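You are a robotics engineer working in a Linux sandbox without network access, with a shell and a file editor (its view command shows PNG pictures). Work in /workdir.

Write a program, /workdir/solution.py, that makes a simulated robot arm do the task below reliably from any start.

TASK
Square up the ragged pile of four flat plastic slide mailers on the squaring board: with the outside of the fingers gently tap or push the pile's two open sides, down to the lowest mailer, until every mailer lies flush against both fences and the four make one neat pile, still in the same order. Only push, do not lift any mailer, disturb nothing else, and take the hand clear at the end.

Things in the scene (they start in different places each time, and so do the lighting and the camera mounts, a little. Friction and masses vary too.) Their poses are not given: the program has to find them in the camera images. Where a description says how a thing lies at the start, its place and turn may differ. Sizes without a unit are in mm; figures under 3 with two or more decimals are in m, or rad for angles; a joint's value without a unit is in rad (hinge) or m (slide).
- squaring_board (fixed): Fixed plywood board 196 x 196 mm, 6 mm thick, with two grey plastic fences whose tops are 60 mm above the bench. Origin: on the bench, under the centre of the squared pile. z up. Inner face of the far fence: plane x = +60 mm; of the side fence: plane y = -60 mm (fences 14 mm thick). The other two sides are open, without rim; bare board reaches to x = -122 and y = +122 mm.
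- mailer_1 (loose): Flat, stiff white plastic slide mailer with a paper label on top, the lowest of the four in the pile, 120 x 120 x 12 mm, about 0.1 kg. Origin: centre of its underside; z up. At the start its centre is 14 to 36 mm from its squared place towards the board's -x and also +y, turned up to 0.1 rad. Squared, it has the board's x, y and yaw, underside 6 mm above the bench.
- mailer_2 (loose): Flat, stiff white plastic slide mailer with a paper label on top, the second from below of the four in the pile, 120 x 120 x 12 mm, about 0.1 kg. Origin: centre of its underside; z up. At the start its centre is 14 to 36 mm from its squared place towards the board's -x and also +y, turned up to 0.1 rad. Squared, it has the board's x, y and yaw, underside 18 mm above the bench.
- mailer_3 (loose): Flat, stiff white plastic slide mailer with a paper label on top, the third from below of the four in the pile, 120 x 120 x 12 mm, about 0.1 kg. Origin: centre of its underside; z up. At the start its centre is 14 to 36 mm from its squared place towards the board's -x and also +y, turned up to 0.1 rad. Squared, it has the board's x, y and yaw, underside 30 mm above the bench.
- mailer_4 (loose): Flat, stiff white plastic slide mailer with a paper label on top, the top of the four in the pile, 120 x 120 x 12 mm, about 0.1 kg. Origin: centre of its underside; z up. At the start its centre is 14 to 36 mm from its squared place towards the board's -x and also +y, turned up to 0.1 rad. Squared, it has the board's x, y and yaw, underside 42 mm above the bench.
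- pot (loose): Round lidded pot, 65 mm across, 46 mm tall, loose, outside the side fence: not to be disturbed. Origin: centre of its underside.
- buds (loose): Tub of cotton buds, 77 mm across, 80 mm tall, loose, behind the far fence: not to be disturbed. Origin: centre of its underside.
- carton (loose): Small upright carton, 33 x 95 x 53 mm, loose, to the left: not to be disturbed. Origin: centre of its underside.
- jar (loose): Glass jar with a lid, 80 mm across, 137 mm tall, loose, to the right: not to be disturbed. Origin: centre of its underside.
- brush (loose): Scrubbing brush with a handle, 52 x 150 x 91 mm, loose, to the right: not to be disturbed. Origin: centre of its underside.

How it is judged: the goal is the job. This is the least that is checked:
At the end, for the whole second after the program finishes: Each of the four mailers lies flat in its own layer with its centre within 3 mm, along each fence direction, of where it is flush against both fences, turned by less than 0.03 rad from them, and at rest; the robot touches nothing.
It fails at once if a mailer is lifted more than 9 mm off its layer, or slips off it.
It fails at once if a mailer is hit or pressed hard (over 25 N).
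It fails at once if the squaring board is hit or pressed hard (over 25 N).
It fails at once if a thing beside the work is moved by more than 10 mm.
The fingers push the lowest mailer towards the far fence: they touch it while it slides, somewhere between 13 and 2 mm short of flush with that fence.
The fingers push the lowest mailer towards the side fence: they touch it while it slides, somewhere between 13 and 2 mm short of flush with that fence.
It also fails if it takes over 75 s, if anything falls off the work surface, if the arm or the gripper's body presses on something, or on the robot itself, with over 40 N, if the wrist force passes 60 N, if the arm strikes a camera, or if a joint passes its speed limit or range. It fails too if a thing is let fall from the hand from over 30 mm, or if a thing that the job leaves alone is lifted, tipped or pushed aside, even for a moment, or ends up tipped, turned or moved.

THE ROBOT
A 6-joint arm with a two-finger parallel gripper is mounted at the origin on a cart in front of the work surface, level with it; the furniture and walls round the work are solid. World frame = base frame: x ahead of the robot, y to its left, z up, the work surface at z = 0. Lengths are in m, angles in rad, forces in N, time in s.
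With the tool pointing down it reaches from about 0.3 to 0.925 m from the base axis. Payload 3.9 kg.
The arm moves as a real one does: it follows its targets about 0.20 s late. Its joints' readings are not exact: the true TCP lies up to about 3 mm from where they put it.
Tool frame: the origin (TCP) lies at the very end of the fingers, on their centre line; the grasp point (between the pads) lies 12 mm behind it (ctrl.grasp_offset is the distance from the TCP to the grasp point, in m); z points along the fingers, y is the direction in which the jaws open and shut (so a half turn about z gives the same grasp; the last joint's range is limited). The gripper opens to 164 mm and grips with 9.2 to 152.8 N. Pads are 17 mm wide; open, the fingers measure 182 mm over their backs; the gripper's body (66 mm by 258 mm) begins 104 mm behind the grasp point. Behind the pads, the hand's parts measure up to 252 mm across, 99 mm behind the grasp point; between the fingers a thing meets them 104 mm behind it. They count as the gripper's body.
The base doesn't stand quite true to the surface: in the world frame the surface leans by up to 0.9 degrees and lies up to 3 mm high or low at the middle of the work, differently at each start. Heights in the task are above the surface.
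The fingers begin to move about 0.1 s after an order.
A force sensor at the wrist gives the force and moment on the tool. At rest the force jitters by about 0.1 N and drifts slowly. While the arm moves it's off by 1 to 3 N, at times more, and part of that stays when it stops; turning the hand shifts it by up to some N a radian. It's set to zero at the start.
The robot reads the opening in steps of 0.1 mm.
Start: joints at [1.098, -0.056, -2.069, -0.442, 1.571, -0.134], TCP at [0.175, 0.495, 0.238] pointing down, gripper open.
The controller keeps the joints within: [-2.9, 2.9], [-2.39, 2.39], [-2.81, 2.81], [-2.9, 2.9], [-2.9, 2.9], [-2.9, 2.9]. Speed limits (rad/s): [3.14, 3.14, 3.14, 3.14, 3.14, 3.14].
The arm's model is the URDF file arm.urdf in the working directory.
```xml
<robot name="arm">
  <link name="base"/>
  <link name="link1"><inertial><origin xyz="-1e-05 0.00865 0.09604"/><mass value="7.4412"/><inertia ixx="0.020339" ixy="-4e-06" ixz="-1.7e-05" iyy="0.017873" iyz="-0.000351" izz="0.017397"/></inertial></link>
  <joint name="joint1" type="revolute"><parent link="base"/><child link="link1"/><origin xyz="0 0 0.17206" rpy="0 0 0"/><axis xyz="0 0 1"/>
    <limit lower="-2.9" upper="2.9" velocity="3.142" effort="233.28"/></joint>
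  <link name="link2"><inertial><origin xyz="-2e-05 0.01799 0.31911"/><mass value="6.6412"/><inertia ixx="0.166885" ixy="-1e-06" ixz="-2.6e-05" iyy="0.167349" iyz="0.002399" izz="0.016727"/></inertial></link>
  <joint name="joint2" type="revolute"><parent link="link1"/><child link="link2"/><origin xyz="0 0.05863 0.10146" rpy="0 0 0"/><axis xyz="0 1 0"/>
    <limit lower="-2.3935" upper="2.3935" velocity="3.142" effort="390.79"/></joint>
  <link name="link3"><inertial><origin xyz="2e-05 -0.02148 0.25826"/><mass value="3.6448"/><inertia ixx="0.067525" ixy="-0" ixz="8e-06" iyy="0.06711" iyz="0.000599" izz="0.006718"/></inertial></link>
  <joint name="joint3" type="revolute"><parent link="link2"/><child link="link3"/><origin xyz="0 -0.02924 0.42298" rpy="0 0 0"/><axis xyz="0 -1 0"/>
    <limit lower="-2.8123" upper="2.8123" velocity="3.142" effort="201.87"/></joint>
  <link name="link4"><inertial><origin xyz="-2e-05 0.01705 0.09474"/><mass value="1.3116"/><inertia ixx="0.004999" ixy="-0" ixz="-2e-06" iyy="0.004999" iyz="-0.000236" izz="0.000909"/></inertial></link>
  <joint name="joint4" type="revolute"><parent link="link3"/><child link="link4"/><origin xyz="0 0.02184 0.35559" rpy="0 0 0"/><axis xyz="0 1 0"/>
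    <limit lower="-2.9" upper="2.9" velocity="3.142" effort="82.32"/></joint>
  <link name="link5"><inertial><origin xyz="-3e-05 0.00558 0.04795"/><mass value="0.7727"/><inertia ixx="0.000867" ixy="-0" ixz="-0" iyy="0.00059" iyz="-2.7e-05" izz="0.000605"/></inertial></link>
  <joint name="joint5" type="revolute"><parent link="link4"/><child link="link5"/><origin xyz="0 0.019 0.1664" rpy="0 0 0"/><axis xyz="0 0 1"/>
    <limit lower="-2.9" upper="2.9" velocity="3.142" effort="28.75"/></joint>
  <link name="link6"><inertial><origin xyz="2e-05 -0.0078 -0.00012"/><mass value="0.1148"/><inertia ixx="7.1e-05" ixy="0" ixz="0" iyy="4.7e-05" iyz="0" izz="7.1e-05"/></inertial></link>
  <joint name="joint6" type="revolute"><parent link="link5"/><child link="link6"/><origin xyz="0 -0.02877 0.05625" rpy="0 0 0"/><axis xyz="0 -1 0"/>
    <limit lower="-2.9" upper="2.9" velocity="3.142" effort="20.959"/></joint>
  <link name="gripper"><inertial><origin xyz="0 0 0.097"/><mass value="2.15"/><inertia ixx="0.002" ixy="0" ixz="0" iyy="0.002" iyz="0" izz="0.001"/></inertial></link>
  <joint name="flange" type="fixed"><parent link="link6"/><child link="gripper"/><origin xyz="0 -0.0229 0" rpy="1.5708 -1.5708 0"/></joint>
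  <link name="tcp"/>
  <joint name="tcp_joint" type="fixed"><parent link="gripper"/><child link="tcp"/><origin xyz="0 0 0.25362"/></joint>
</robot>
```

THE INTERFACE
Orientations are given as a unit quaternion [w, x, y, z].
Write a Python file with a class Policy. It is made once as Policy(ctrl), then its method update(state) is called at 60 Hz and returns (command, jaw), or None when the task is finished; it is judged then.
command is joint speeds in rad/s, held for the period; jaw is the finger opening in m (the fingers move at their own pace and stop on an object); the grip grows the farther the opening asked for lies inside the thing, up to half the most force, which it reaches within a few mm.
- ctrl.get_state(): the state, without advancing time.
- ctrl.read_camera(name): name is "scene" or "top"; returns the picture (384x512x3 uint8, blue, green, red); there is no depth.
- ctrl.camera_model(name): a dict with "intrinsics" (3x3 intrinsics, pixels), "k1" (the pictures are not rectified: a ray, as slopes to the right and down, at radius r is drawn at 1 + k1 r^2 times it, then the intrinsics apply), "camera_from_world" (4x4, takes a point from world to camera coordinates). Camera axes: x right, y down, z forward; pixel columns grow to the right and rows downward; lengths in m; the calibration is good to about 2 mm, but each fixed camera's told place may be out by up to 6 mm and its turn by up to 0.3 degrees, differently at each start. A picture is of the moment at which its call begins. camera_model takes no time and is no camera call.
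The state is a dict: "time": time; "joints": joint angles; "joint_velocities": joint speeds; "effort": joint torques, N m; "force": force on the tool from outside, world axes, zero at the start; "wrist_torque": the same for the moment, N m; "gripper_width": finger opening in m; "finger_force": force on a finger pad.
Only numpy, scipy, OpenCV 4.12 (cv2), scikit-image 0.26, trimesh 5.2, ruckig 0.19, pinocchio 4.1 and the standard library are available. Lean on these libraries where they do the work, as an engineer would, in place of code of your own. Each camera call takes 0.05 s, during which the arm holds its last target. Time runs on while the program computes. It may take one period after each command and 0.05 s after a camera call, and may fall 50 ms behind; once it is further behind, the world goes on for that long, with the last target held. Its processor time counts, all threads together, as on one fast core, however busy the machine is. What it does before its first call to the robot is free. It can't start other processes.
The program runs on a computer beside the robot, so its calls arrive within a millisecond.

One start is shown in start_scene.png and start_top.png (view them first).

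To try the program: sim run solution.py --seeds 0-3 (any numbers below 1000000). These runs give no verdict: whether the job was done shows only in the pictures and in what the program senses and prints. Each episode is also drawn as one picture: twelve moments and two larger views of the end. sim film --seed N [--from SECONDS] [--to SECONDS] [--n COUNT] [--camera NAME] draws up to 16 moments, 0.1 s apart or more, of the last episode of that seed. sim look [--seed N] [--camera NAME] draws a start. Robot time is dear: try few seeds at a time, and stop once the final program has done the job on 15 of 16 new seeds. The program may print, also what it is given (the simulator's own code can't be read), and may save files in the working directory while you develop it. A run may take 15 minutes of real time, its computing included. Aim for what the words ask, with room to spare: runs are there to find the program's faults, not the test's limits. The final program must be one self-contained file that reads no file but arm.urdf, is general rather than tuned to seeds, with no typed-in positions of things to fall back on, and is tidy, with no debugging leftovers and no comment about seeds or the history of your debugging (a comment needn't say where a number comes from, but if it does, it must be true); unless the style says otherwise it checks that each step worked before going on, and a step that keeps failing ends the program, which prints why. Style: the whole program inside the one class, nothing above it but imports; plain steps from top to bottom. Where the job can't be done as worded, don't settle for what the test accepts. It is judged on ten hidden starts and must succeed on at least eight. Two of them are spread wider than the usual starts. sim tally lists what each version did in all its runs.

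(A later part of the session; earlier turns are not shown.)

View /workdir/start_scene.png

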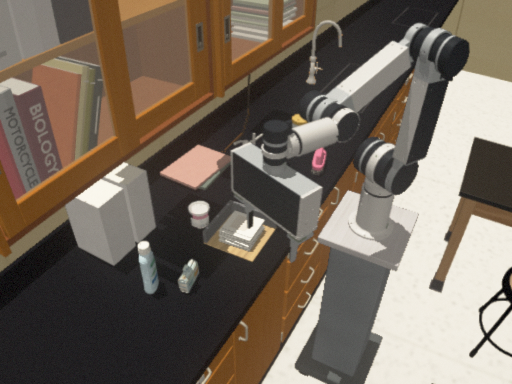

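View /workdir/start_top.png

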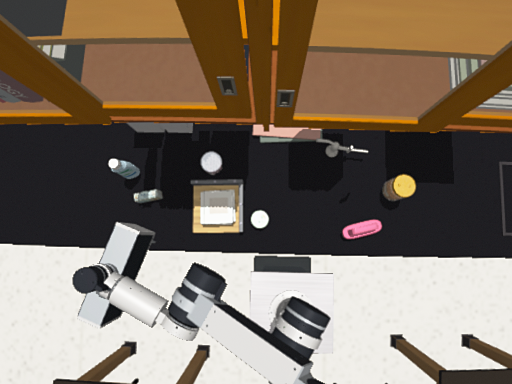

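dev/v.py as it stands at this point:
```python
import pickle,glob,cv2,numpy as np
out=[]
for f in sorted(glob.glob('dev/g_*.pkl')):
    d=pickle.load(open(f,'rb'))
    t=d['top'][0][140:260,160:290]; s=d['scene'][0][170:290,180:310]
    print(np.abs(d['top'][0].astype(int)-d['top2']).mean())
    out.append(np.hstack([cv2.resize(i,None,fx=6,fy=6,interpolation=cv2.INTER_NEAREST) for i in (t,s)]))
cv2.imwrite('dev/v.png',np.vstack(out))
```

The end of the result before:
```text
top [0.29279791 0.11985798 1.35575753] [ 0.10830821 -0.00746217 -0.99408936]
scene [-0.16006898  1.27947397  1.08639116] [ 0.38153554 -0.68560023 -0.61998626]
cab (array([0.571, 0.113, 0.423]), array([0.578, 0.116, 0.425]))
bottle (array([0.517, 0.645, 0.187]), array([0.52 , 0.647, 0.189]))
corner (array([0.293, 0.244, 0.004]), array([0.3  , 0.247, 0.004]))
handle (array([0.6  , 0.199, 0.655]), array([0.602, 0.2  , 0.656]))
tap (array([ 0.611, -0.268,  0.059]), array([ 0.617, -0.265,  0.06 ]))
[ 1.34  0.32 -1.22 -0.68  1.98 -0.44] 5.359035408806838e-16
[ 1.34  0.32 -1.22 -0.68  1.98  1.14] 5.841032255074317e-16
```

```bash
cd /workdir; sim run dev/finger.py --seeds 1; cat > dev/v2.py <<'E'
import pickle,cv2,numpy as np
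cm,shots,log=pickle.load(open('dev/finger.pkl','rb'))
cv2.imwrite('dev/v.png',np.vstack([cv2.resize(np.mean(s[2],0).astype(np.uint8),None,fx=2.5,fy=2.5,interpolation=cv2.INTER_CUBIC) for s in shots]))
t=np.array([l[0]['time'] for l in log]);q=np.array([l[0]['joints'] for l in log]);c=np.array([l[1] for l in log]);F=np.array([l[0]['force'] for l in log])
for i in range(0,len(t),12): print(round(t[i],2),(q[i]-c[i]).round(4),F[i].round(2),log[i][0]['gripper_width'])
E
python dev/v2.py
```

View /workdir/dev/v.png

```text
seed 1: ran (8.1 s)
  peaks (forces smoothed over 0.04 s; joint_speed as a share of its limit): {'wrist_N': 0.67, 'joint_speed': 0.46}
  printed:
    [ 1.34  0.32 -1.22 -0.68  1.98 -0.44] 5.359035408806838e-16
    [ 1.34  0.32 -1.22 -0.68  1.98  1.14] 5.841032255074317e-16
seed 1 drawn, picture: /workdir/pics/film_3_1.png
1 run
0.0 [-0. -0. -0.  0. -0.  0.] [0. 0. 0.] 0.164132
0.2 [-0.0008 -0.0013 -0.0029  0.0008 -0.0014  0.001 ] [-0.02 -0.02 -0.08] 0.154808
0.4 [-0.0048 -0.007  -0.0149  0.0045 -0.0076  0.0055] [ 0.22 -0.3  -0.02] 0.1258
0.6 [-0.01   -0.0151 -0.0329  0.0094 -0.0164  0.0119] [ 0.24 -0.23 -0.59] 0.096052
0.8 [-0.0161 -0.0246 -0.0544  0.0154 -0.0269  0.0196] [ 0.01 -0.8  -0.5 ] 0.066304
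1.0 [-0.0223 -0.0338 -0.0754  0.0213 -0.0372  0.0271] [ 0.21 -0.71  0.24] 0.060087999999999996
1.2 [-0.0274 -0.0415 -0.0931  0.0263 -0.0459  0.0334] [ 0.39 -0.15 -0.99] 0.05994
1.4 [-0.0309 -0.0467 -0.1049  0.0296 -0.0517  0.0376] [ 1.13  0.32 -0.96] 0.05994
1.6 [-0.0322 -0.0487 -0.1093  0.0308 -0.0539  0.0393] [-0.16  1.63 -1.44] 0.05994
1.8 [-0.0312 -0.0472 -0.1061  0.0298 -0.0523  0.0381] [-0.27  1.18  0.69] 0.05994
2.0 [-0.0281 -0.0425 -0.0954  0.0268 -0.047   0.0343] [ 0.44  0.75 -0.65] 0.05994
2.2 [-0.0231 -0.0351 -0.0785  0.022  -0.0388  0.0283] [ 1.07  1.25 -1.09] 0.05994
2.4 [-0.0169 -0.0259 -0.0576  0.016  -0.0285  0.0209] [0.54 0.09 0.71] 0.05994
2.6 [-0.0105 -0.0161 -0.0355  0.0098 -0.0177  0.0129] [-0.06  1.02  0.  ] 0.05994
2.8 [-0.0048 -0.0076 -0.016   0.0043 -0.0081  0.0059] [0.17 0.5  0.21] 0.05994
3.0 [-0.0012 -0.0021 -0.0035  0.0008 -0.002   0.0014] [ 0.03  0.28 -0.38] 0.05994
3.2 [-0.0002 -0.0006  0.     -0.0002 -0.0004  0.0002] [ 0.71  0.5  -0.6 ] 0.05994
3.4 [-0.0001 -0.0004  0.0005 -0.0003 -0.0001  0.    ] [ 0.52  0.45 -0.41] 0.05994
3.6 [-0.     -0.0003  0.0006 -0.0004 -0.      0.    ] [ 0.6   0.52 -0.7 ] 0.05994
3.95 [-0.     -0.0003  0.0006 -0.0004 -0.     -0.0006] [ 0.6   0.48 -0.63] 0.05994
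4.15 [-0.     -0.0004  0.0006 -0.0004  0.     -0.0288] [ 0.6   0.47 -0.58] 0.05994
4.35 [-0.     -0.0003  0.0006 -0.0004 -0.     -0.0997] [ 0.36  0.44 -0.54] 0.05994
4.55 [ 0.     -0.0003  0.0006 -0.0004 -0.     -0.1888] [ 1.14  0.44 -0.38] 0.05994
4.75 [ 0.     -0.0003  0.0006 -0.0004  0.     -0.2635] [ 0.77  0.23 -0.34] 0.05994
4.95 [-0.     -0.0004  0.0006 -0.0004 -0.     -0.3019] [-0.11 -0.59 -1.09] 0.05994
5.15 [-0.     -0.0003  0.0006 -0.0004 -0.     -0.2939] [ 0.13 -0.34 -0.54] 0.05994
5.35 [-0.     -0.0003  0.0006 -0.0004 -0.     -0.2415] [-0.29 -0.99 -0.79] 0.05994
5.55 [-0.     -0.0004  0.0006 -0.0004 -0.     -0.1585] [ 0.15 -0.34 -0.64] 0.05994
5.75 [-0.     -0.0003  0.0006 -0.0004 -0.0001 -0.0707] [-0.32  0.28 -0.89] 0.05994
5.95 [-0.     -0.0003  0.0006 -0.0004 -0.     -0.0153] [-0.86 -0.05 -0.95] 0.05994
6.15 [-0.     -0.0003  0.0006 -0.0004  0.     -0.0022] [-0.65 -0.13 -0.81] 0.05994
6.35 [ 0.     -0.0003  0.0007 -0.0004 -0.     -0.0003] [-0.79 -0.22 -0.95] 0.05994
6.55 [-0.     -0.0003  0.0007 -0.0004 -0.     -0.    ] [-0.73 -0.15 -0.84] 0.05994
```

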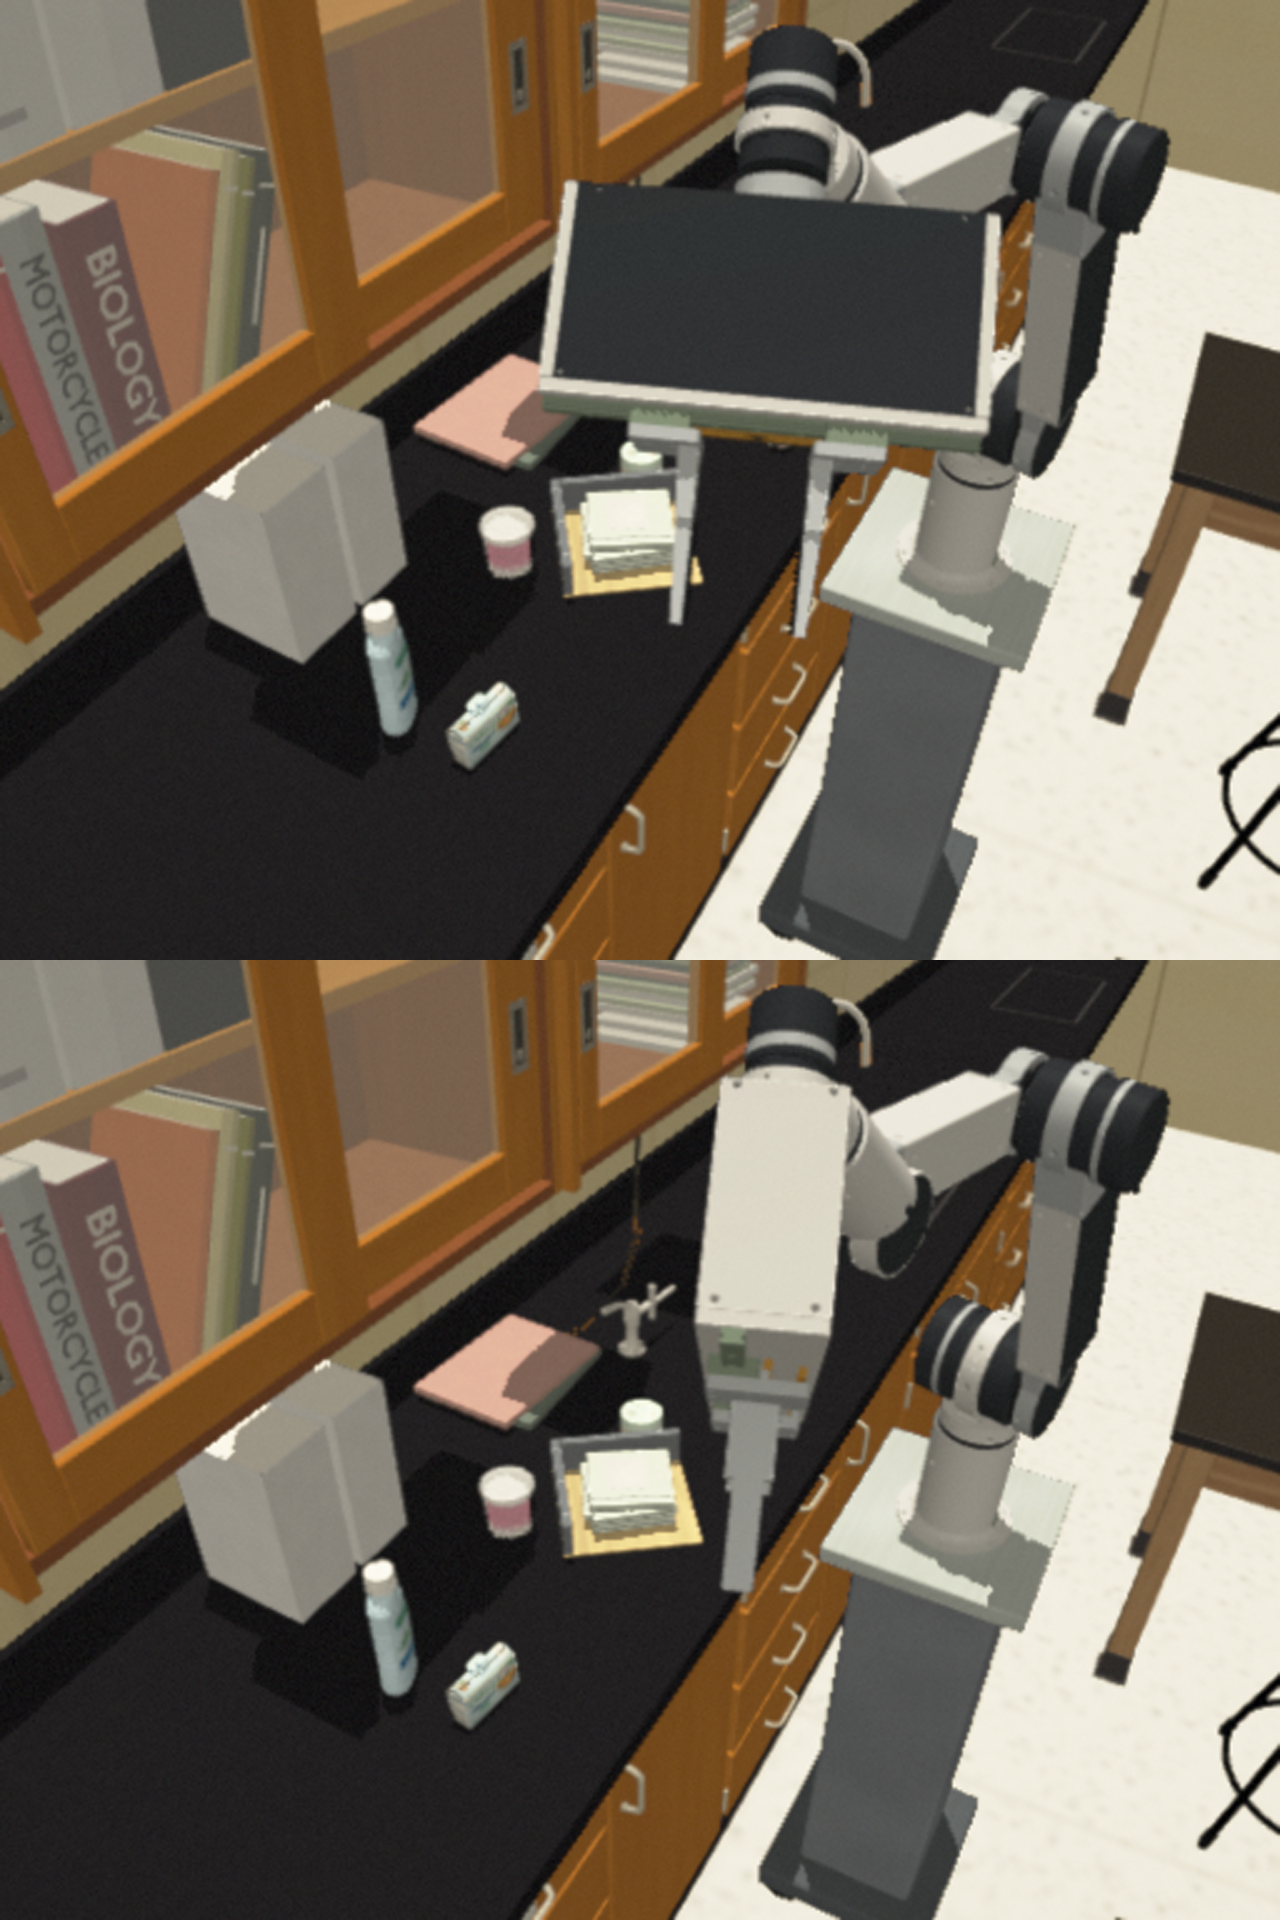

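```bash
cd /workdir; cat > dev/v3.py <<'E'
import pickle,cv2,numpy as np,pinocchio as pin
cm,shots,log=pickle.load(open('dev/finger.pkl','rb'))
m=pin.buildModelFromUrdf('arm.urdf');d=m.createData();f=m.getFrameId('tcp')
def proj(P):
    c=P@cm['camera_from_world'][:3,:3].T+cm['camera_from_world'][:3,3]; n=c[...,:2]/c[...,2:]; n=n*(1+cm['k1']*(n**2).sum(-1,keepdims=True)); return n*cm['intrinsics'][0,0]+cm['intrinsics'][:2,2]
out=[]
for k,s in enumerate(shots):
    pin.framesForwardKinematics(m,d,s[0]);T=d.oMf[f]
    C=np.linalg.inv(cm['camera_from_world'])[:3,3]; cl=T.rotation.T@(C-T.translation); print(cl)
    a,z=np.meshgrid(np.arange(-70,70,1/6)/1e3,np.arange(-130,15,1/6)/1e3)
    P=np.stack([np.sign(cl[0])*.0085+0*a,a,z],-1) if k==0 else np.stack([a,np.sign(cl[1])*.039+0*a,z],-1)
    uv=proj(P@T.rotation.T+T.translation).astype(np.float32)
    im=cv2.remap(np.mean(s[2],0).astype(np.uint8),uv[...,0],uv[...,1],cv2.INTER_CUBIC)
    for zz in range(0,-130,-10): cv2.putText(im,'- %d'%-zz,(0,(zz+130)*6+4),0,.5,(0,255,255))
    out.append(im)
cv2.imwrite('dev/v.png',np.hstack(out))
E
python dev/v3.py
```

View /workdir/dev/v.png

```text
[6.46778990e-01 3.90950363e-04 1.39718184e-03]
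[ 4.62088766e-04 -6.46746282e-01  1.44106573e-03]
```

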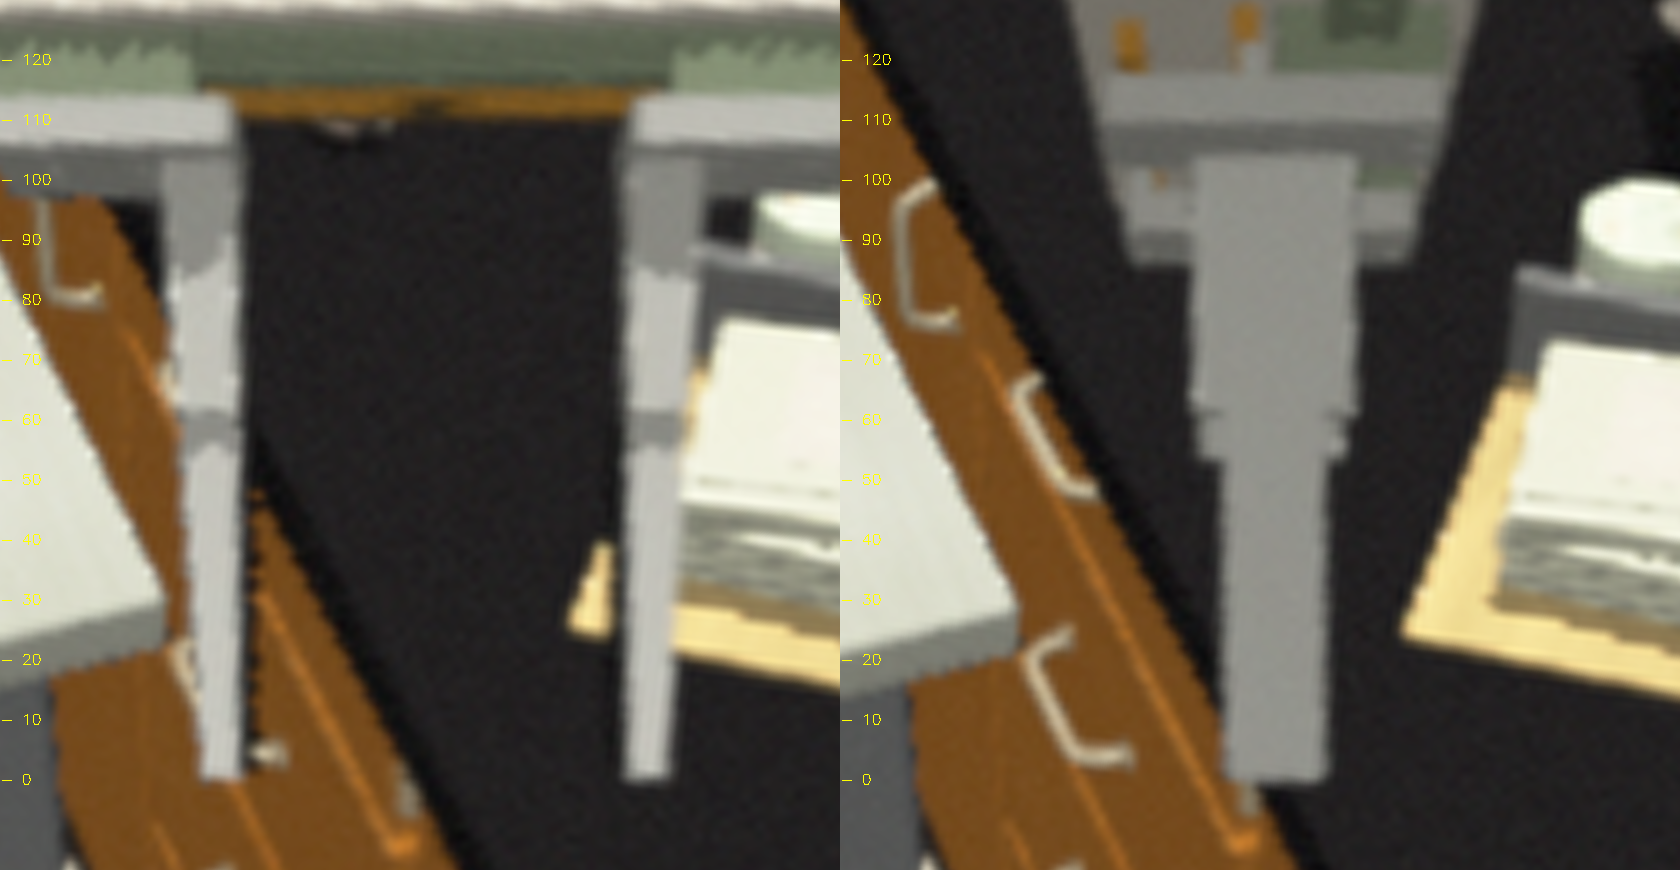

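```bash
cd /workdir; for s in $(seq 22 61); do p=$(sim look --seed $s --camera top | awk '{print $2}'); mv $p dev/top_$s.png; done
cat > solution.py <<'E'
import cv2
import numpy as np
import pinocchio as pin
from scipy.ndimage import map_coordinates
from scipy.optimize import least_squares


class Policy:
    """Squares the pile of mailers against the two fences.

    The top camera finds the board, a light touch gives its height, and the pile is pushed
    home from each open side until the wrist feels the fence. The pushing faces are the
    fingers' narrow outer edges: unlike their tapered backs they are straight over the whole
    height of the pile, so they bring all four mailers to one plane.

    A "spot" is (x, y, z, turn) of the fingertips in the board's frame. Units: m, rad, N, s.
    """

    class StepFailed(Exception):
        """A step did not work; the message says why."""

    DT = 1 / 60

    # The board and the pile, in the board's frame
    BOARD_EDGE = 0.122      # the open edges lie at x = -BOARD_EDGE and y = +BOARD_EDGE
    BOARD_TOP = 0.006
    FENCE_WIDTH = 0.014
    FENCE_TOP = 0.060
    HALF = 0.060            # half a mailer's side
    PILE_TOP = 0.054
    RAGGED_CENTRE = 0.025   # a mailer starts about this far out from each fence
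    RAGGED_REACH = 0.102    # and its corner reaches at most this far from the origin
    PUSH_DIRECTION = {"far": np.array([1.0, 0.0]), "side": np.array([0.0, -1.0])}

    # The hand
    JAW = 0.045             # two fingers this far apart keep the mailers from turning
    FINGER_HALF = 0.0085
    PUSH_HEIGHT = 0.0105    # clear of the board and well down on the lowest mailer
    HOVER_HEIGHT = 0.072

    # How far the camera and the joints together may misplace the board
    PLACE_ERROR = 0.016
    HEIGHT_ERROR = 0.011

    # Speeds and forces
    TRAVEL_SPEED = 0.25
    TURN_SPEED = 1.6
    LOWER_SPEED = 0.08
    SLIDE_SPEED = 0.025
    CREEP_SPEED = 0.003
    TOUCH_FORCE = 3.0
    HOME_FORCE = 7.0
    BUMP_FORCE = 12.0

    ROUND_TIME = 28.0
    TIME_LIMIT = 75.0

    def __init__(self, ctrl):
        self.ctrl = ctrl
        self.model = pin.buildModelFromUrdf("arm.urdf")
        self.data = self.model.createData()
        self.tcp = self.model.getFrameId("tcp")
        self.camera = ctrl.camera_model("top")
        self.state = None
        self.target = None      # the joint target that the commanded speeds add up to
        self.spot = None        # the spot that belongs to that target
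        self.board = None       # x, y, yaw of the board in the world
        self.bench_height = 0.0
        self.job = self.run()

    def update(self, state):
        self.state = state
        speeds = next(self.job, None)
        return None if speeds is None else (speeds, self.JAW)

    # ------------------------------------------------------------------ the job

    def run(self):
        self.target = np.array(self.state["joints"])
        try:
            self.board = self.find_board()
            self.spot = self.spot_of(self.target)
            start = self.spot.copy()
            yield from self.square_pile(start)
        except self.StepFailed as why:
            print(f"Stopped: {why}")
            if self.spot is not None:
                yield from self.take_hand_clear(start)

    def square_pile(self, start):
        yield from self.measure_height()

        # First round: gather the ragged pile, and feel where each fence stops it.
        flush = self.HALF + self.FINGER_HALF
        outside = self.RAGGED_REACH + self.FINGER_HALF + self.PLACE_ERROR
        stops = {}
        stops["far"] = yield from self.push("far", self.RAGGED_CENTRE, outside, flush, self.PLACE_ERROR)
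        stops["side"] = yield from self.push("side", flush - stops["far"] - 0.005, outside, flush, self.PLACE_ERROR)

        # Sliding along one fence can work a mailer off it, so close both sides up again.
        while True:
            for fence, other in (("far", "side"), ("side", "far")):
                middle = (stops[other] - flush) * (1 if fence == "far" else -1)
                stops[fence] = yield from self.push(fence, middle, stops[fence] + 0.015, stops[fence], 0.003)
            yield from self.take_hand_clear(start)
            overhang = self.measure_overhang()
            if overhang < 0.003:
                print(f"Pile squared: its outline is within {overhang * 1e3:.1f} mm of flush.")
                return
            if self.state["time"] > self.TIME_LIMIT - self.ROUND_TIME:
                raise self.StepFailed(f"the pile still looks {overhang * 1e3:.1f} mm out of square")

    def measure_height(self):
        """Touch the pile's top lightly, where all four mailers lie beneath the fingers."""
        x, y, turn = -0.040, 0.020, self.turn_for("far")
        yield from self.move([x, y, self.spot[2], turn], self.TRAVEL_SPEED)
        yield from self.move([x, y, self.PILE_TOP + self.HEIGHT_ERROR, turn], self.TRAVEL_SPEED)
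        zero = yield from self.settle()
        down = np.array([0.0, 0.0, -1.0])
        touch = yield from self.creep(down, 2 * self.HEIGHT_ERROR, self.TOUCH_FORCE, zero, "the top of the pile")
        self.bench_height = touch[2] - self.PILE_TOP
        self.spot[2] -= self.bench_height

    def push(self, fence, middle, outside, flush, doubt):
        """Push the pile against a fence; return how far from the origin the fingers stopped.

        The fingers come down at `outside`, and should be stopped within `doubt` of `flush`.
        """
        ahead = self.PUSH_DIRECTION[fence]
        across = np.abs(ahead[::-1])
        turn = self.turn_for(fence)

        def spot(distance, height):
            return np.r_[middle * across - distance * ahead, height, turn]

        yield from self.rise()
        yield from self.move(spot(outside, self.HOVER_HEIGHT), self.TRAVEL_SPEED)
        zero = yield from self.settle()
        yield from self.move(spot(outside, self.PUSH_HEIGHT), self.LOWER_SPEED, zero)
        zero = yield from self.settle()
        yield from self.move(spot(flush + doubt, self.PUSH_HEIGHT), self.SLIDE_SPEED, zero)
        touch = yield from self.creep(np.r_[ahead, 0.0], 2 * doubt, self.HOME_FORCE, zero, f"the {fence} fence")
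        stop = -touch[:2] @ ahead
        # Back off level, so that the rising fingers cannot drag a mailer up.
        yield from self.move(spot(stop + 0.008, self.PUSH_HEIGHT), self.SLIDE_SPEED)
        return stop

    def rise(self):
        height = max(self.spot[2], self.HOVER_HEIGHT)
        yield from self.move([*self.spot[:2], height, self.spot[3]], self.TRAVEL_SPEED)

    def take_hand_clear(self, start):
        yield from self.rise()
        yield from self.move(start, self.TRAVEL_SPEED)
        yield from self.settle()

    # ------------------------------------------------------------------ moving

    def turn_for(self, fence):
        """The hand's turn that faces the finger edges to a fence, nearest mid-range of the last joint."""
        ahead = self.PUSH_DIRECTION[fence]
        facing = np.arctan2(ahead[1], ahead[0])
        centred = self.spot[3] + self.target[5] + np.arctan2(self.board[1], self.board[0]) - self.target[0]
        return facing + np.pi * np.round((centred - facing) / np.pi)

    def spot_of(self, joints):
        pin.framesForwardKinematics(self.model, self.data, joints)
        pose = self.data.oMf[self.tcp]
        origin = np.r_[self.board[:2], self.bench_height]
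        position = self.yaw_matrix(self.board[2]).T @ (pose.translation - origin)
        return np.r_[position, np.arctan2(pose.rotation[1, 0], pose.rotation[0, 0]) - self.board[2]]

    def step_to(self, spot):
        """The joint speeds that bring the target to a nearby spot in one period, fingers down."""
        position = self.to_world(spot[:3], self.board) + [0, 0, self.bench_height]
        rotation = self.yaw_matrix(self.board[2] + spot[3]) @ np.diag([1.0, -1.0, -1.0])
        joints = self.target.copy()
        for _ in range(3):
            jacobian = pin.computeFrameJacobian(self.model, self.data, joints, self.tcp, pin.LOCAL_WORLD_ALIGNED)
            pose = pin.updateFramePlacement(self.model, self.data, self.tcp)
            error = np.r_[position - pose.translation, pin.log3(rotation @ pose.rotation.T)]
            joints += np.linalg.solve(jacobian, error)
        speeds = (joints - self.target) / self.DT
        if np.any(np.abs(joints) > self.model.upperPositionLimit - 0.02) or np.abs(speeds).max() > 2.9:
            raise self.StepFailed("the hand cannot reach the place it is needed at")
        self.target, self.spot = joints, np.array(spot)
        return speeds

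    def move(self, goal, speed, zero=None):
        """Go straight to a spot. Given the force's zero, give up on meeting an obstacle."""
        origin = self.spot.copy()
        way = np.asarray(goal) - origin
        cruise = max(np.linalg.norm(way[:3]) / speed, abs(way[3]) / self.TURN_SPEED)
        if cruise < self.DT:
            return
        # Constant speed, with smooth ramps at both ends.
        profile = np.convolve(np.ones(int(np.ceil(cruise / self.DT))), np.hanning(22))
        for share in np.cumsum(profile) / profile.sum():
            if zero is not None and np.linalg.norm(self.force() - zero) > self.BUMP_FORCE:
                yield from self.move(origin, speed)
                raise self.StepFailed("the fingers met something where the way should be free")
            yield self.step_to(origin + share * way)

    def creep(self, direction, reach, force, zero, what):
        """Advance slowly until the wrist feels `force`; return the spot at which it did."""
        step = np.r_[direction, 0.0] * self.CREEP_SPEED * self.DT
        felt = 0
        for _ in range(int(reach / (self.CREEP_SPEED * self.DT)) + 20):
            felt = felt + 1 if (zero - self.force()) @ direction > force else 0
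            if felt >= 3:
                return self.spot_of(self.state["joints"])
            yield self.step_to(self.spot + step)
        raise self.StepFailed(f"{what} was not felt where the camera put it")

    def settle(self):
        """Wait for the arm to catch up; return the force that it reads at rest."""
        readings = []
        for _ in range(24):
            yield np.zeros(6)
            readings.append(self.force())
        return np.mean(readings[-6:], axis=0)

    def force(self):
        return self.yaw_matrix(self.board[2]).T @ self.state["force"]

    # ------------------------------------------------------------------ seeing

    @staticmethod
    def yaw_matrix(yaw):
        return pin.rpy.rpyToMatrix(0.0, 0.0, float(yaw))

    def to_world(self, points, board):
        return np.asarray(points) @ self.yaw_matrix(board[2]).T + [board[0], board[1], 0.0]

    def sample(self, picture, points):
        """The picture's colours at world points."""
        transform, lens = self.camera["camera_from_world"], self.camera["intrinsics"]
        local = points @ transform[:3, :3].T + transform[:3, 3]
        rays = local[..., :2] / local[..., 2:]
        rays *= 1 + self.camera["k1"] * np.sum(rays ** 2, axis=-1, keepdims=True)
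        pixels = (rays @ lens[:2, :2].T + lens[:2, 2]).astype(np.float32)
        return cv2.remap(picture, pixels[..., 0], pixels[..., 1], cv2.INTER_LINEAR, borderMode=cv2.BORDER_REPLICATE)

    def take_picture(self):
        return np.mean([self.ctrl.read_camera("top") for _ in range(3)], axis=0).astype(np.float32)

    def find_board(self):
        for _ in range(2):
            picture = self.take_picture()
            board, likeness = self.match_board(picture)
            board = self.orient_by_fences(picture, board)
            for search in (0.016, 0.008):
                board, scatter = self.fit_open_edges(picture, board, search)
            self.dbg = likeness, scatter
            if likeness > 0.6 and scatter < 0.0015:
                return board
        raise self.StepFailed("the squaring board was not recognised in the top picture")

    def match_board(self, picture):
        """Rough pose, up to quarter turns: a white pile on a wooden square on the dark bench."""
        cell = 0.004
        xs, ys = np.arange(0.05, 0.85, cell), np.arange(-0.7, 0.8, cell)
        plan = self.sample(picture, np.stack(np.meshgrid(xs, ys, [self.BOARD_TOP], indexing="ij"), -1)[:, :, 0])
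        plan = np.sqrt(plan)
        radius = 34
        grid = np.stack(np.meshgrid(*[np.arange(-radius, radius + 1) * cell] * 2, indexing="ij"), -1)
        best = (-1.0, None, None)
        for yaw in np.radians(np.arange(0, 90, 4)):
            ring = np.abs(grid @ self.yaw_matrix(yaw)[:2, :2]).max(axis=-1)
            template = np.full((*ring.shape, 3), 40, np.float32)
            template[ring < (self.BOARD_EDGE + self.HALF) / 2] = (120, 190, 230)
            template[ring < self.HALF + 0.005] = 240
            _, score, _, (col, row) = cv2.minMaxLoc(cv2.matchTemplate(plan, np.sqrt(template), cv2.TM_CCOEFF_NORMED))
            if score > best[0]:
                best = (score, np.array([xs[row + radius], ys[col + radius]]), yaw)
        return np.r_[best[1], best[2]], best[0]

    def orient_by_fences(self, picture, square):
        """Of the square's four quarter turns, the board pose whose fence tops show brightest."""
        offset = (self.BOARD_EDGE - self.HALF) / 2
        along, depth = np.meshgrid(np.linspace(-0.11, 0.05, 20), self.HALF + np.linspace(0.2, 1, 5) * self.FENCE_WIDTH)
        height = np.full_like(along, self.FENCE_TOP)
        fences = [np.stack([depth, -along, height], -1), np.stack([along, -depth, height], -1)]
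        candidates = []
        for yaw in square[2] + np.pi / 2 * np.arange(-2, 2):
            board = np.r_[self.to_world([offset, -offset, 0.0], [*square[:2], yaw])[:2], yaw]
            blue = [np.median(self.sample(picture, self.to_world(top, board))[..., 0]) for top in fences]
            candidates.append((min(blue), board))
        self.dbg2 = np.round([c[0] for c in candidates])
        return max(candidates, key=lambda candidate: candidate[0])[1]

    def edge_distances(self, picture, board, fence, lanes, distance, search, height, channel):
        """On the open side opposite a fence, where a colour channel falls off outwards along each lane."""
        ahead = self.PUSH_DIRECTION[fence]
        distances = distance + np.arange(-search, search, 0.0005)
        flat = lanes[:, None, None] * np.abs(ahead[::-1]) - distances[None, :, None] * ahead
        points = np.concatenate([flat, np.full((*flat.shape[:2], 1), height)], axis=-1)
        profiles = self.sample(picture, self.to_world(points, board))[..., channel]
        fall = -np.gradient(cv2.GaussianBlur(profiles, (0, 1), 3, borderType=cv2.BORDER_REPLICATE), axis=1)
        return distances[np.argmax(fall, axis=1)]

    def fit_open_edges(self, picture, board, search):
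        """Refine the pose on the board's two open edges; also return the edge points' scatter."""
        lanes = np.linspace(-0.045, 0.110, 40)
        near = self.edge_distances(picture, board, "far", lanes, self.BOARD_EDGE, search, self.BOARD_TOP, 2)
        left = self.edge_distances(picture, board, "side", -lanes, self.BOARD_EDGE, search, self.BOARD_TOP, 2)

        def misfit(change):
            dx, dy, turn = change
            return np.r_[near - self.BOARD_EDGE + dx - turn * lanes, left - self.BOARD_EDGE - dy + turn * lanes]

        fit = least_squares(misfit, np.zeros(3), loss="soft_l1", f_scale=0.0007, x_scale=[0.001, 0.001, 0.01])
        refined = np.r_[self.to_world([*fit.x[:2], 0.0], board)[:2], board[2] + fit.x[2]]
        return refined, np.median(np.abs(fit.fun))

    def measure_overhang(self):
        """How far the pile's outline stands out beyond that of a squared pile."""
        picture = self.take_picture()
        eye = np.linalg.inv(self.camera["camera_from_world"])[:3, 3]
        eye = self.yaw_matrix(self.board[2]).T @ (eye - [*self.board[:2], 0.0])
        lanes = np.linspace(-0.045, 0.045, 24)
        overhangs = []
        for fence, ahead in self.PUSH_DIRECTION.items():
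            # The outline is the pile's foot on a side that the camera sees, its top edge otherwise.
            height = self.BOARD_TOP if -eye[:2] @ ahead > self.HALF else self.PILE_TOP
            edge = self.edge_distances(picture, self.board, fence, lanes, self.HALF + 0.008, 0.022, height, 0)
            overhangs += [np.median(half) - self.HALF for half in np.split(edge, 2)]
        print(np.round(np.array(overhangs) * 1e3, 1))
        return max(0.0, *overhangs)
E
sed -i '/map_coordinates/d; s/(0, 1), 3, borderType/(19, 1), 3, borderType/' solution.py
cat > dev/tv.py <<'E'
import sys; sys.path.insert(0,'.')
import solution,pickle,glob,numpy as np,cv2,time
d=pickle.load(open(sorted(glob.glob('dev/g_*.pkl'))[0],'rb'))
class C:
    def camera_model(s,n): return d[n][1]
    def read_camera(s,n): return s.im
c=C();p=solution.Policy(c);out=[];B=[]
for s in range(2,62):
    c.im=cv2.imread(f'dev/top_{s}.png');t=time.process_time()
    try: b=p.find_board()
    except Exception as e: print(s,'FAIL',e,getattr(p,'dbg',0));continue
    B.append(b);print(s,b.round(3),np.round(getattr(p,'dbg',0),4),getattr(p,'dbg2',0),round(time.process_time()-t,2))
    g=np.stack(np.meshgrid(np.arange(.13,-.19,-.002),np.arange(.22,-.1,-.002),[.006],indexing='ij'),-1)[:,:,0]
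    im=p.sample(c.im,p.to_world(g,b)); 
    for r in (126,): im[r,::6]=(0,0,255)
    im[::6,49]=(0,0,255); cv2.putText(im,str(s),(2,12),0,.4,(0,255,0)); out.append(im)
while len(out)%10: out.append(out[0]*0)
cv2.imwrite('dev/v.png',np.vstack([np.hstack(out[i:i+10]) for i in range(0,len(out),10)]))
print(np.min(B,0),np.max(B,0))
E
python dev/tv.py
```

View /workdir/dev/v.png

```text
2 [ 0.452  0.162 -0.069] [8.855e-01 5.000e-04] [ 33. 138.  33.  33.] 0.91
3 [0.444 0.034 0.339] [8.647e-01 5.000e-04] [ 38.  38. 177.  38.] 0.91
4 [ 0.342  0.257 -0.073] [8.711e-01 4.000e-04] [ 32. 171.  36.  32.] 0.9
5 [ 0.3    0.309 -1.484] [8.803e-01 5.000e-04] [38. 48. 44. 38.] 1.14
6 [0.409 0.215 0.126] [9.166e-01 6.000e-04] [ 55.  64. 127.  54.] 0.9
7 [0.406 0.258 0.039] [8.838e-01 6.000e-04] [ 34.  35. 164.  34.] 0.9
8 [0.444 0.294 0.524] [8.46e-01 4.00e-04] [ 35.  35. 189.  35.] 0.97
9 [0.395 0.185 0.476] [8.63e-01 5.00e-04] [ 34.  34. 116.  34.] 0.92
10 [ 0.314  0.257 -1.174] [8.554e-01 3.000e-04] [ 57. 116.  52.  52.] 0.96
11 [ 0.412  0.084 -0.157] [9.051e-01 5.000e-04] [23. 92. 33. 23.] 0.95
12 [ 0.316  0.367 -1.618] [7.881e-01 6.000e-04] [130.  34.  34.  34.] 0.94
13 [0.4   0.253 0.067] [9.188e-01 5.000e-04] [ 53.  62. 146.  53.] 0.92
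14 [0.42  0.034 0.589] [8.805e-01 3.000e-04] [ 34.  34. 159.  34.] 0.92
15 [ 0.449  0.162 -0.127] [8.625e-01 5.000e-04] [ 59. 188.  53.  53.] 0.89
16 [0.436 0.053 0.13 ] [8.687e-01 7.000e-04] [ 36.  36. 176.  36.] 0.88
17 [0.452 0.028 0.162] [8.947e-01 6.000e-04] [ 47.  53. 150.  47.] 0.87
18 [ 0.416  0.145 -0.093] [8.903e-01 5.000e-04] [35. 67. 36. 35.] 0.88
19 [ 0.364  0.311 -0.103] [9.246e-01 5.000e-04] [ 62. 136.  54.  54.] 0.87
20 [0.415 0.142 0.294] [8.674e-01 4.000e-04] [ 38.  39. 138.  38.] 0.87
21 [ 0.351  0.232 -0.116] [8.518e-01 5.000e-04] [ 70. 125.  61.  61.] 0.86
22 [0.43  0.047 0.371] [8.833e-01 4.000e-04] [ 35.  35. 146.  35.] 0.86
23 [ 0.48   0.29  -0.102] [8.743e-01 5.000e-04] [ 30. 125.  35.  31.] 0.86
24 [0.401 0.216 0.258] [8.729e-01 5.000e-04] [ 37.  37. 128.  38.] 0.85
25 [0.451 0.089 0.126] [8.379e-01 6.000e-04] [ 45.  48. 130.  45.] 0.87
26 [0.453 0.207 0.439] [9.018e-01 4.000e-04] [ 47.  51. 112.  47.] 0.87
27 [0.48  0.168 0.084] [8.733e-01 5.000e-04] [ 33.  34. 152.  33.] 0.89
28 [ 0.39   0.28  -0.126] [8.836e-01 5.000e-04] [ 34. 137.  25.  26.] 0.87
29 [0.425 0.164 0.052] [9.085e-01 5.000e-04] [ 32.  32. 135.  32.] 0.88
30 [0.407 0.259 0.313] [8.861e-01 4.000e-04] [ 55.  57. 138.  54.] 0.87
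31 [0.442 0.02  0.231] [8.599e-01 5.000e-04] [34. 34. 93. 34.] 0.84
32 [0.439 0.173 0.108] [8.776e-01 6.000e-04] [ 38.  38. 179.  38.] 0.84
33 [0.358 0.234 0.048] [9.152e-01 5.000e-04] [35. 35. 92. 39.] 0.85
34 [0.41  0.22  0.414] [8.789e-01 5.000e-04] [ 64.  71. 167.  64.] 0.85
35 [0.447 0.257 0.629] [8.954e-01 3.000e-04] [ 57.  63. 156.  57.] 0.87
36 [0.403 0.156 0.177] [9.023e-01 5.000e-04] [ 53.  60. 122.  53.] 0.86
37 [0.437 0.151 0.41 ] [8.87e-01 5.00e-04] [ 35.  35. 171.  36.] 0.87
38 [0.371 0.19  0.364] [8.865e-01 5.000e-04] [ 54.  61. 162.  54.] 0.87
39 [0.382 0.281 0.103] [8.925e-01 5.000e-04] [25. 36. 62. 25.] 0.87
40 [ 0.366  0.314 -0.148] [8.782e-01 5.000e-04] [ 56. 143.  54.  55.] 0.91
41 [0.362 0.323 0.524] [8.647e-01 4.000e-04] [ 40.  52. 168.  40.] 0.93
42 [0.399 0.215 0.391] [8.896e-01 5.000e-04] [ 46.  58. 109.  46.] 0.89
43 [0.454 0.101 0.565] [8.723e-01 4.000e-04] [ 33.  34. 187.  34.] 1.11
44 [0.428 0.163 0.665] [8.233e-01 4.000e-04] [ 23.  23. 112.  32.] 0.95
45 [0.398 0.173 0.531] [8.465e-01 5.000e-04] [ 23.  23. 101.  34.] 0.97
46 [0.465 0.076 0.374] [8.599e-01 5.000e-04] [ 35.  47. 185.  35.] 0.99
47 [ 0.406  0.181 -0.056] [8.811e-01 6.000e-04] [ 34. 187.  34.  34.] 1.16
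48 [0.409 0.214 0.441] [8.484e-01 5.000e-04] [21. 32. 97. 21.] 0.91
49 [0.384 0.287 0.327] [8.818e-01 4.000e-04] [ 52.  53. 155.  52.] 0.89
50 [0.433 0.308 0.639] [8.122e-01 3.000e-04] [ 35.  35. 136.  36.] 0.9
51 [ 0.44   0.236 -0.008] [8.718e-01 1.000e-04] [ 33. 168.  33.  33.] 0.92
52 [ 0.407  0.231 -0.16 ] [8.822e-01 4.000e-04] [ 31. 129.  33.  31.] 0.97
53 [0.427 0.123 0.606] [8.512e-01 5.000e-04] [ 34.  34. 165.  34.] 0.96
54 [0.393 0.268 0.319] [8.898e-01 4.000e-04] [ 64.  73. 178.  64.] 0.98
55 [0.371 0.325 0.042] [8.79e-01 6.00e-04] [ 34.  34. 180.  34.] 1.03
56 [0.411 0.2   0.47 ] [8.507e-01 5.000e-04] [28. 26. 93. 31.] 1.0
57 [0.373 0.246 0.114] [8.86e-01 5.00e-04] [ 32.  32. 162.  34.] 0.92
58 [ 0.315  0.236 -1.567] [8.049e-01 1.000e-04] [ 61. 148.  56.  56.] 0.88
59 [0.434 0.32  0.166] [8.926e-01 5.000e-04] [ 37.  37. 184.  39.] 0.88
60 [0.434 0.132 0.661] [8.38e-01 4.00e-04] [ 50.  50. 159.  50.] 0.87
61 [0.406 0.319 0.448] [8.221e-01 5.000e-04] [ 36.  36. 189.  36.] 0.89
[ 0.29968361  0.02019338 -1.61836022] [0.48015842 0.36697084 0.66494114]
```

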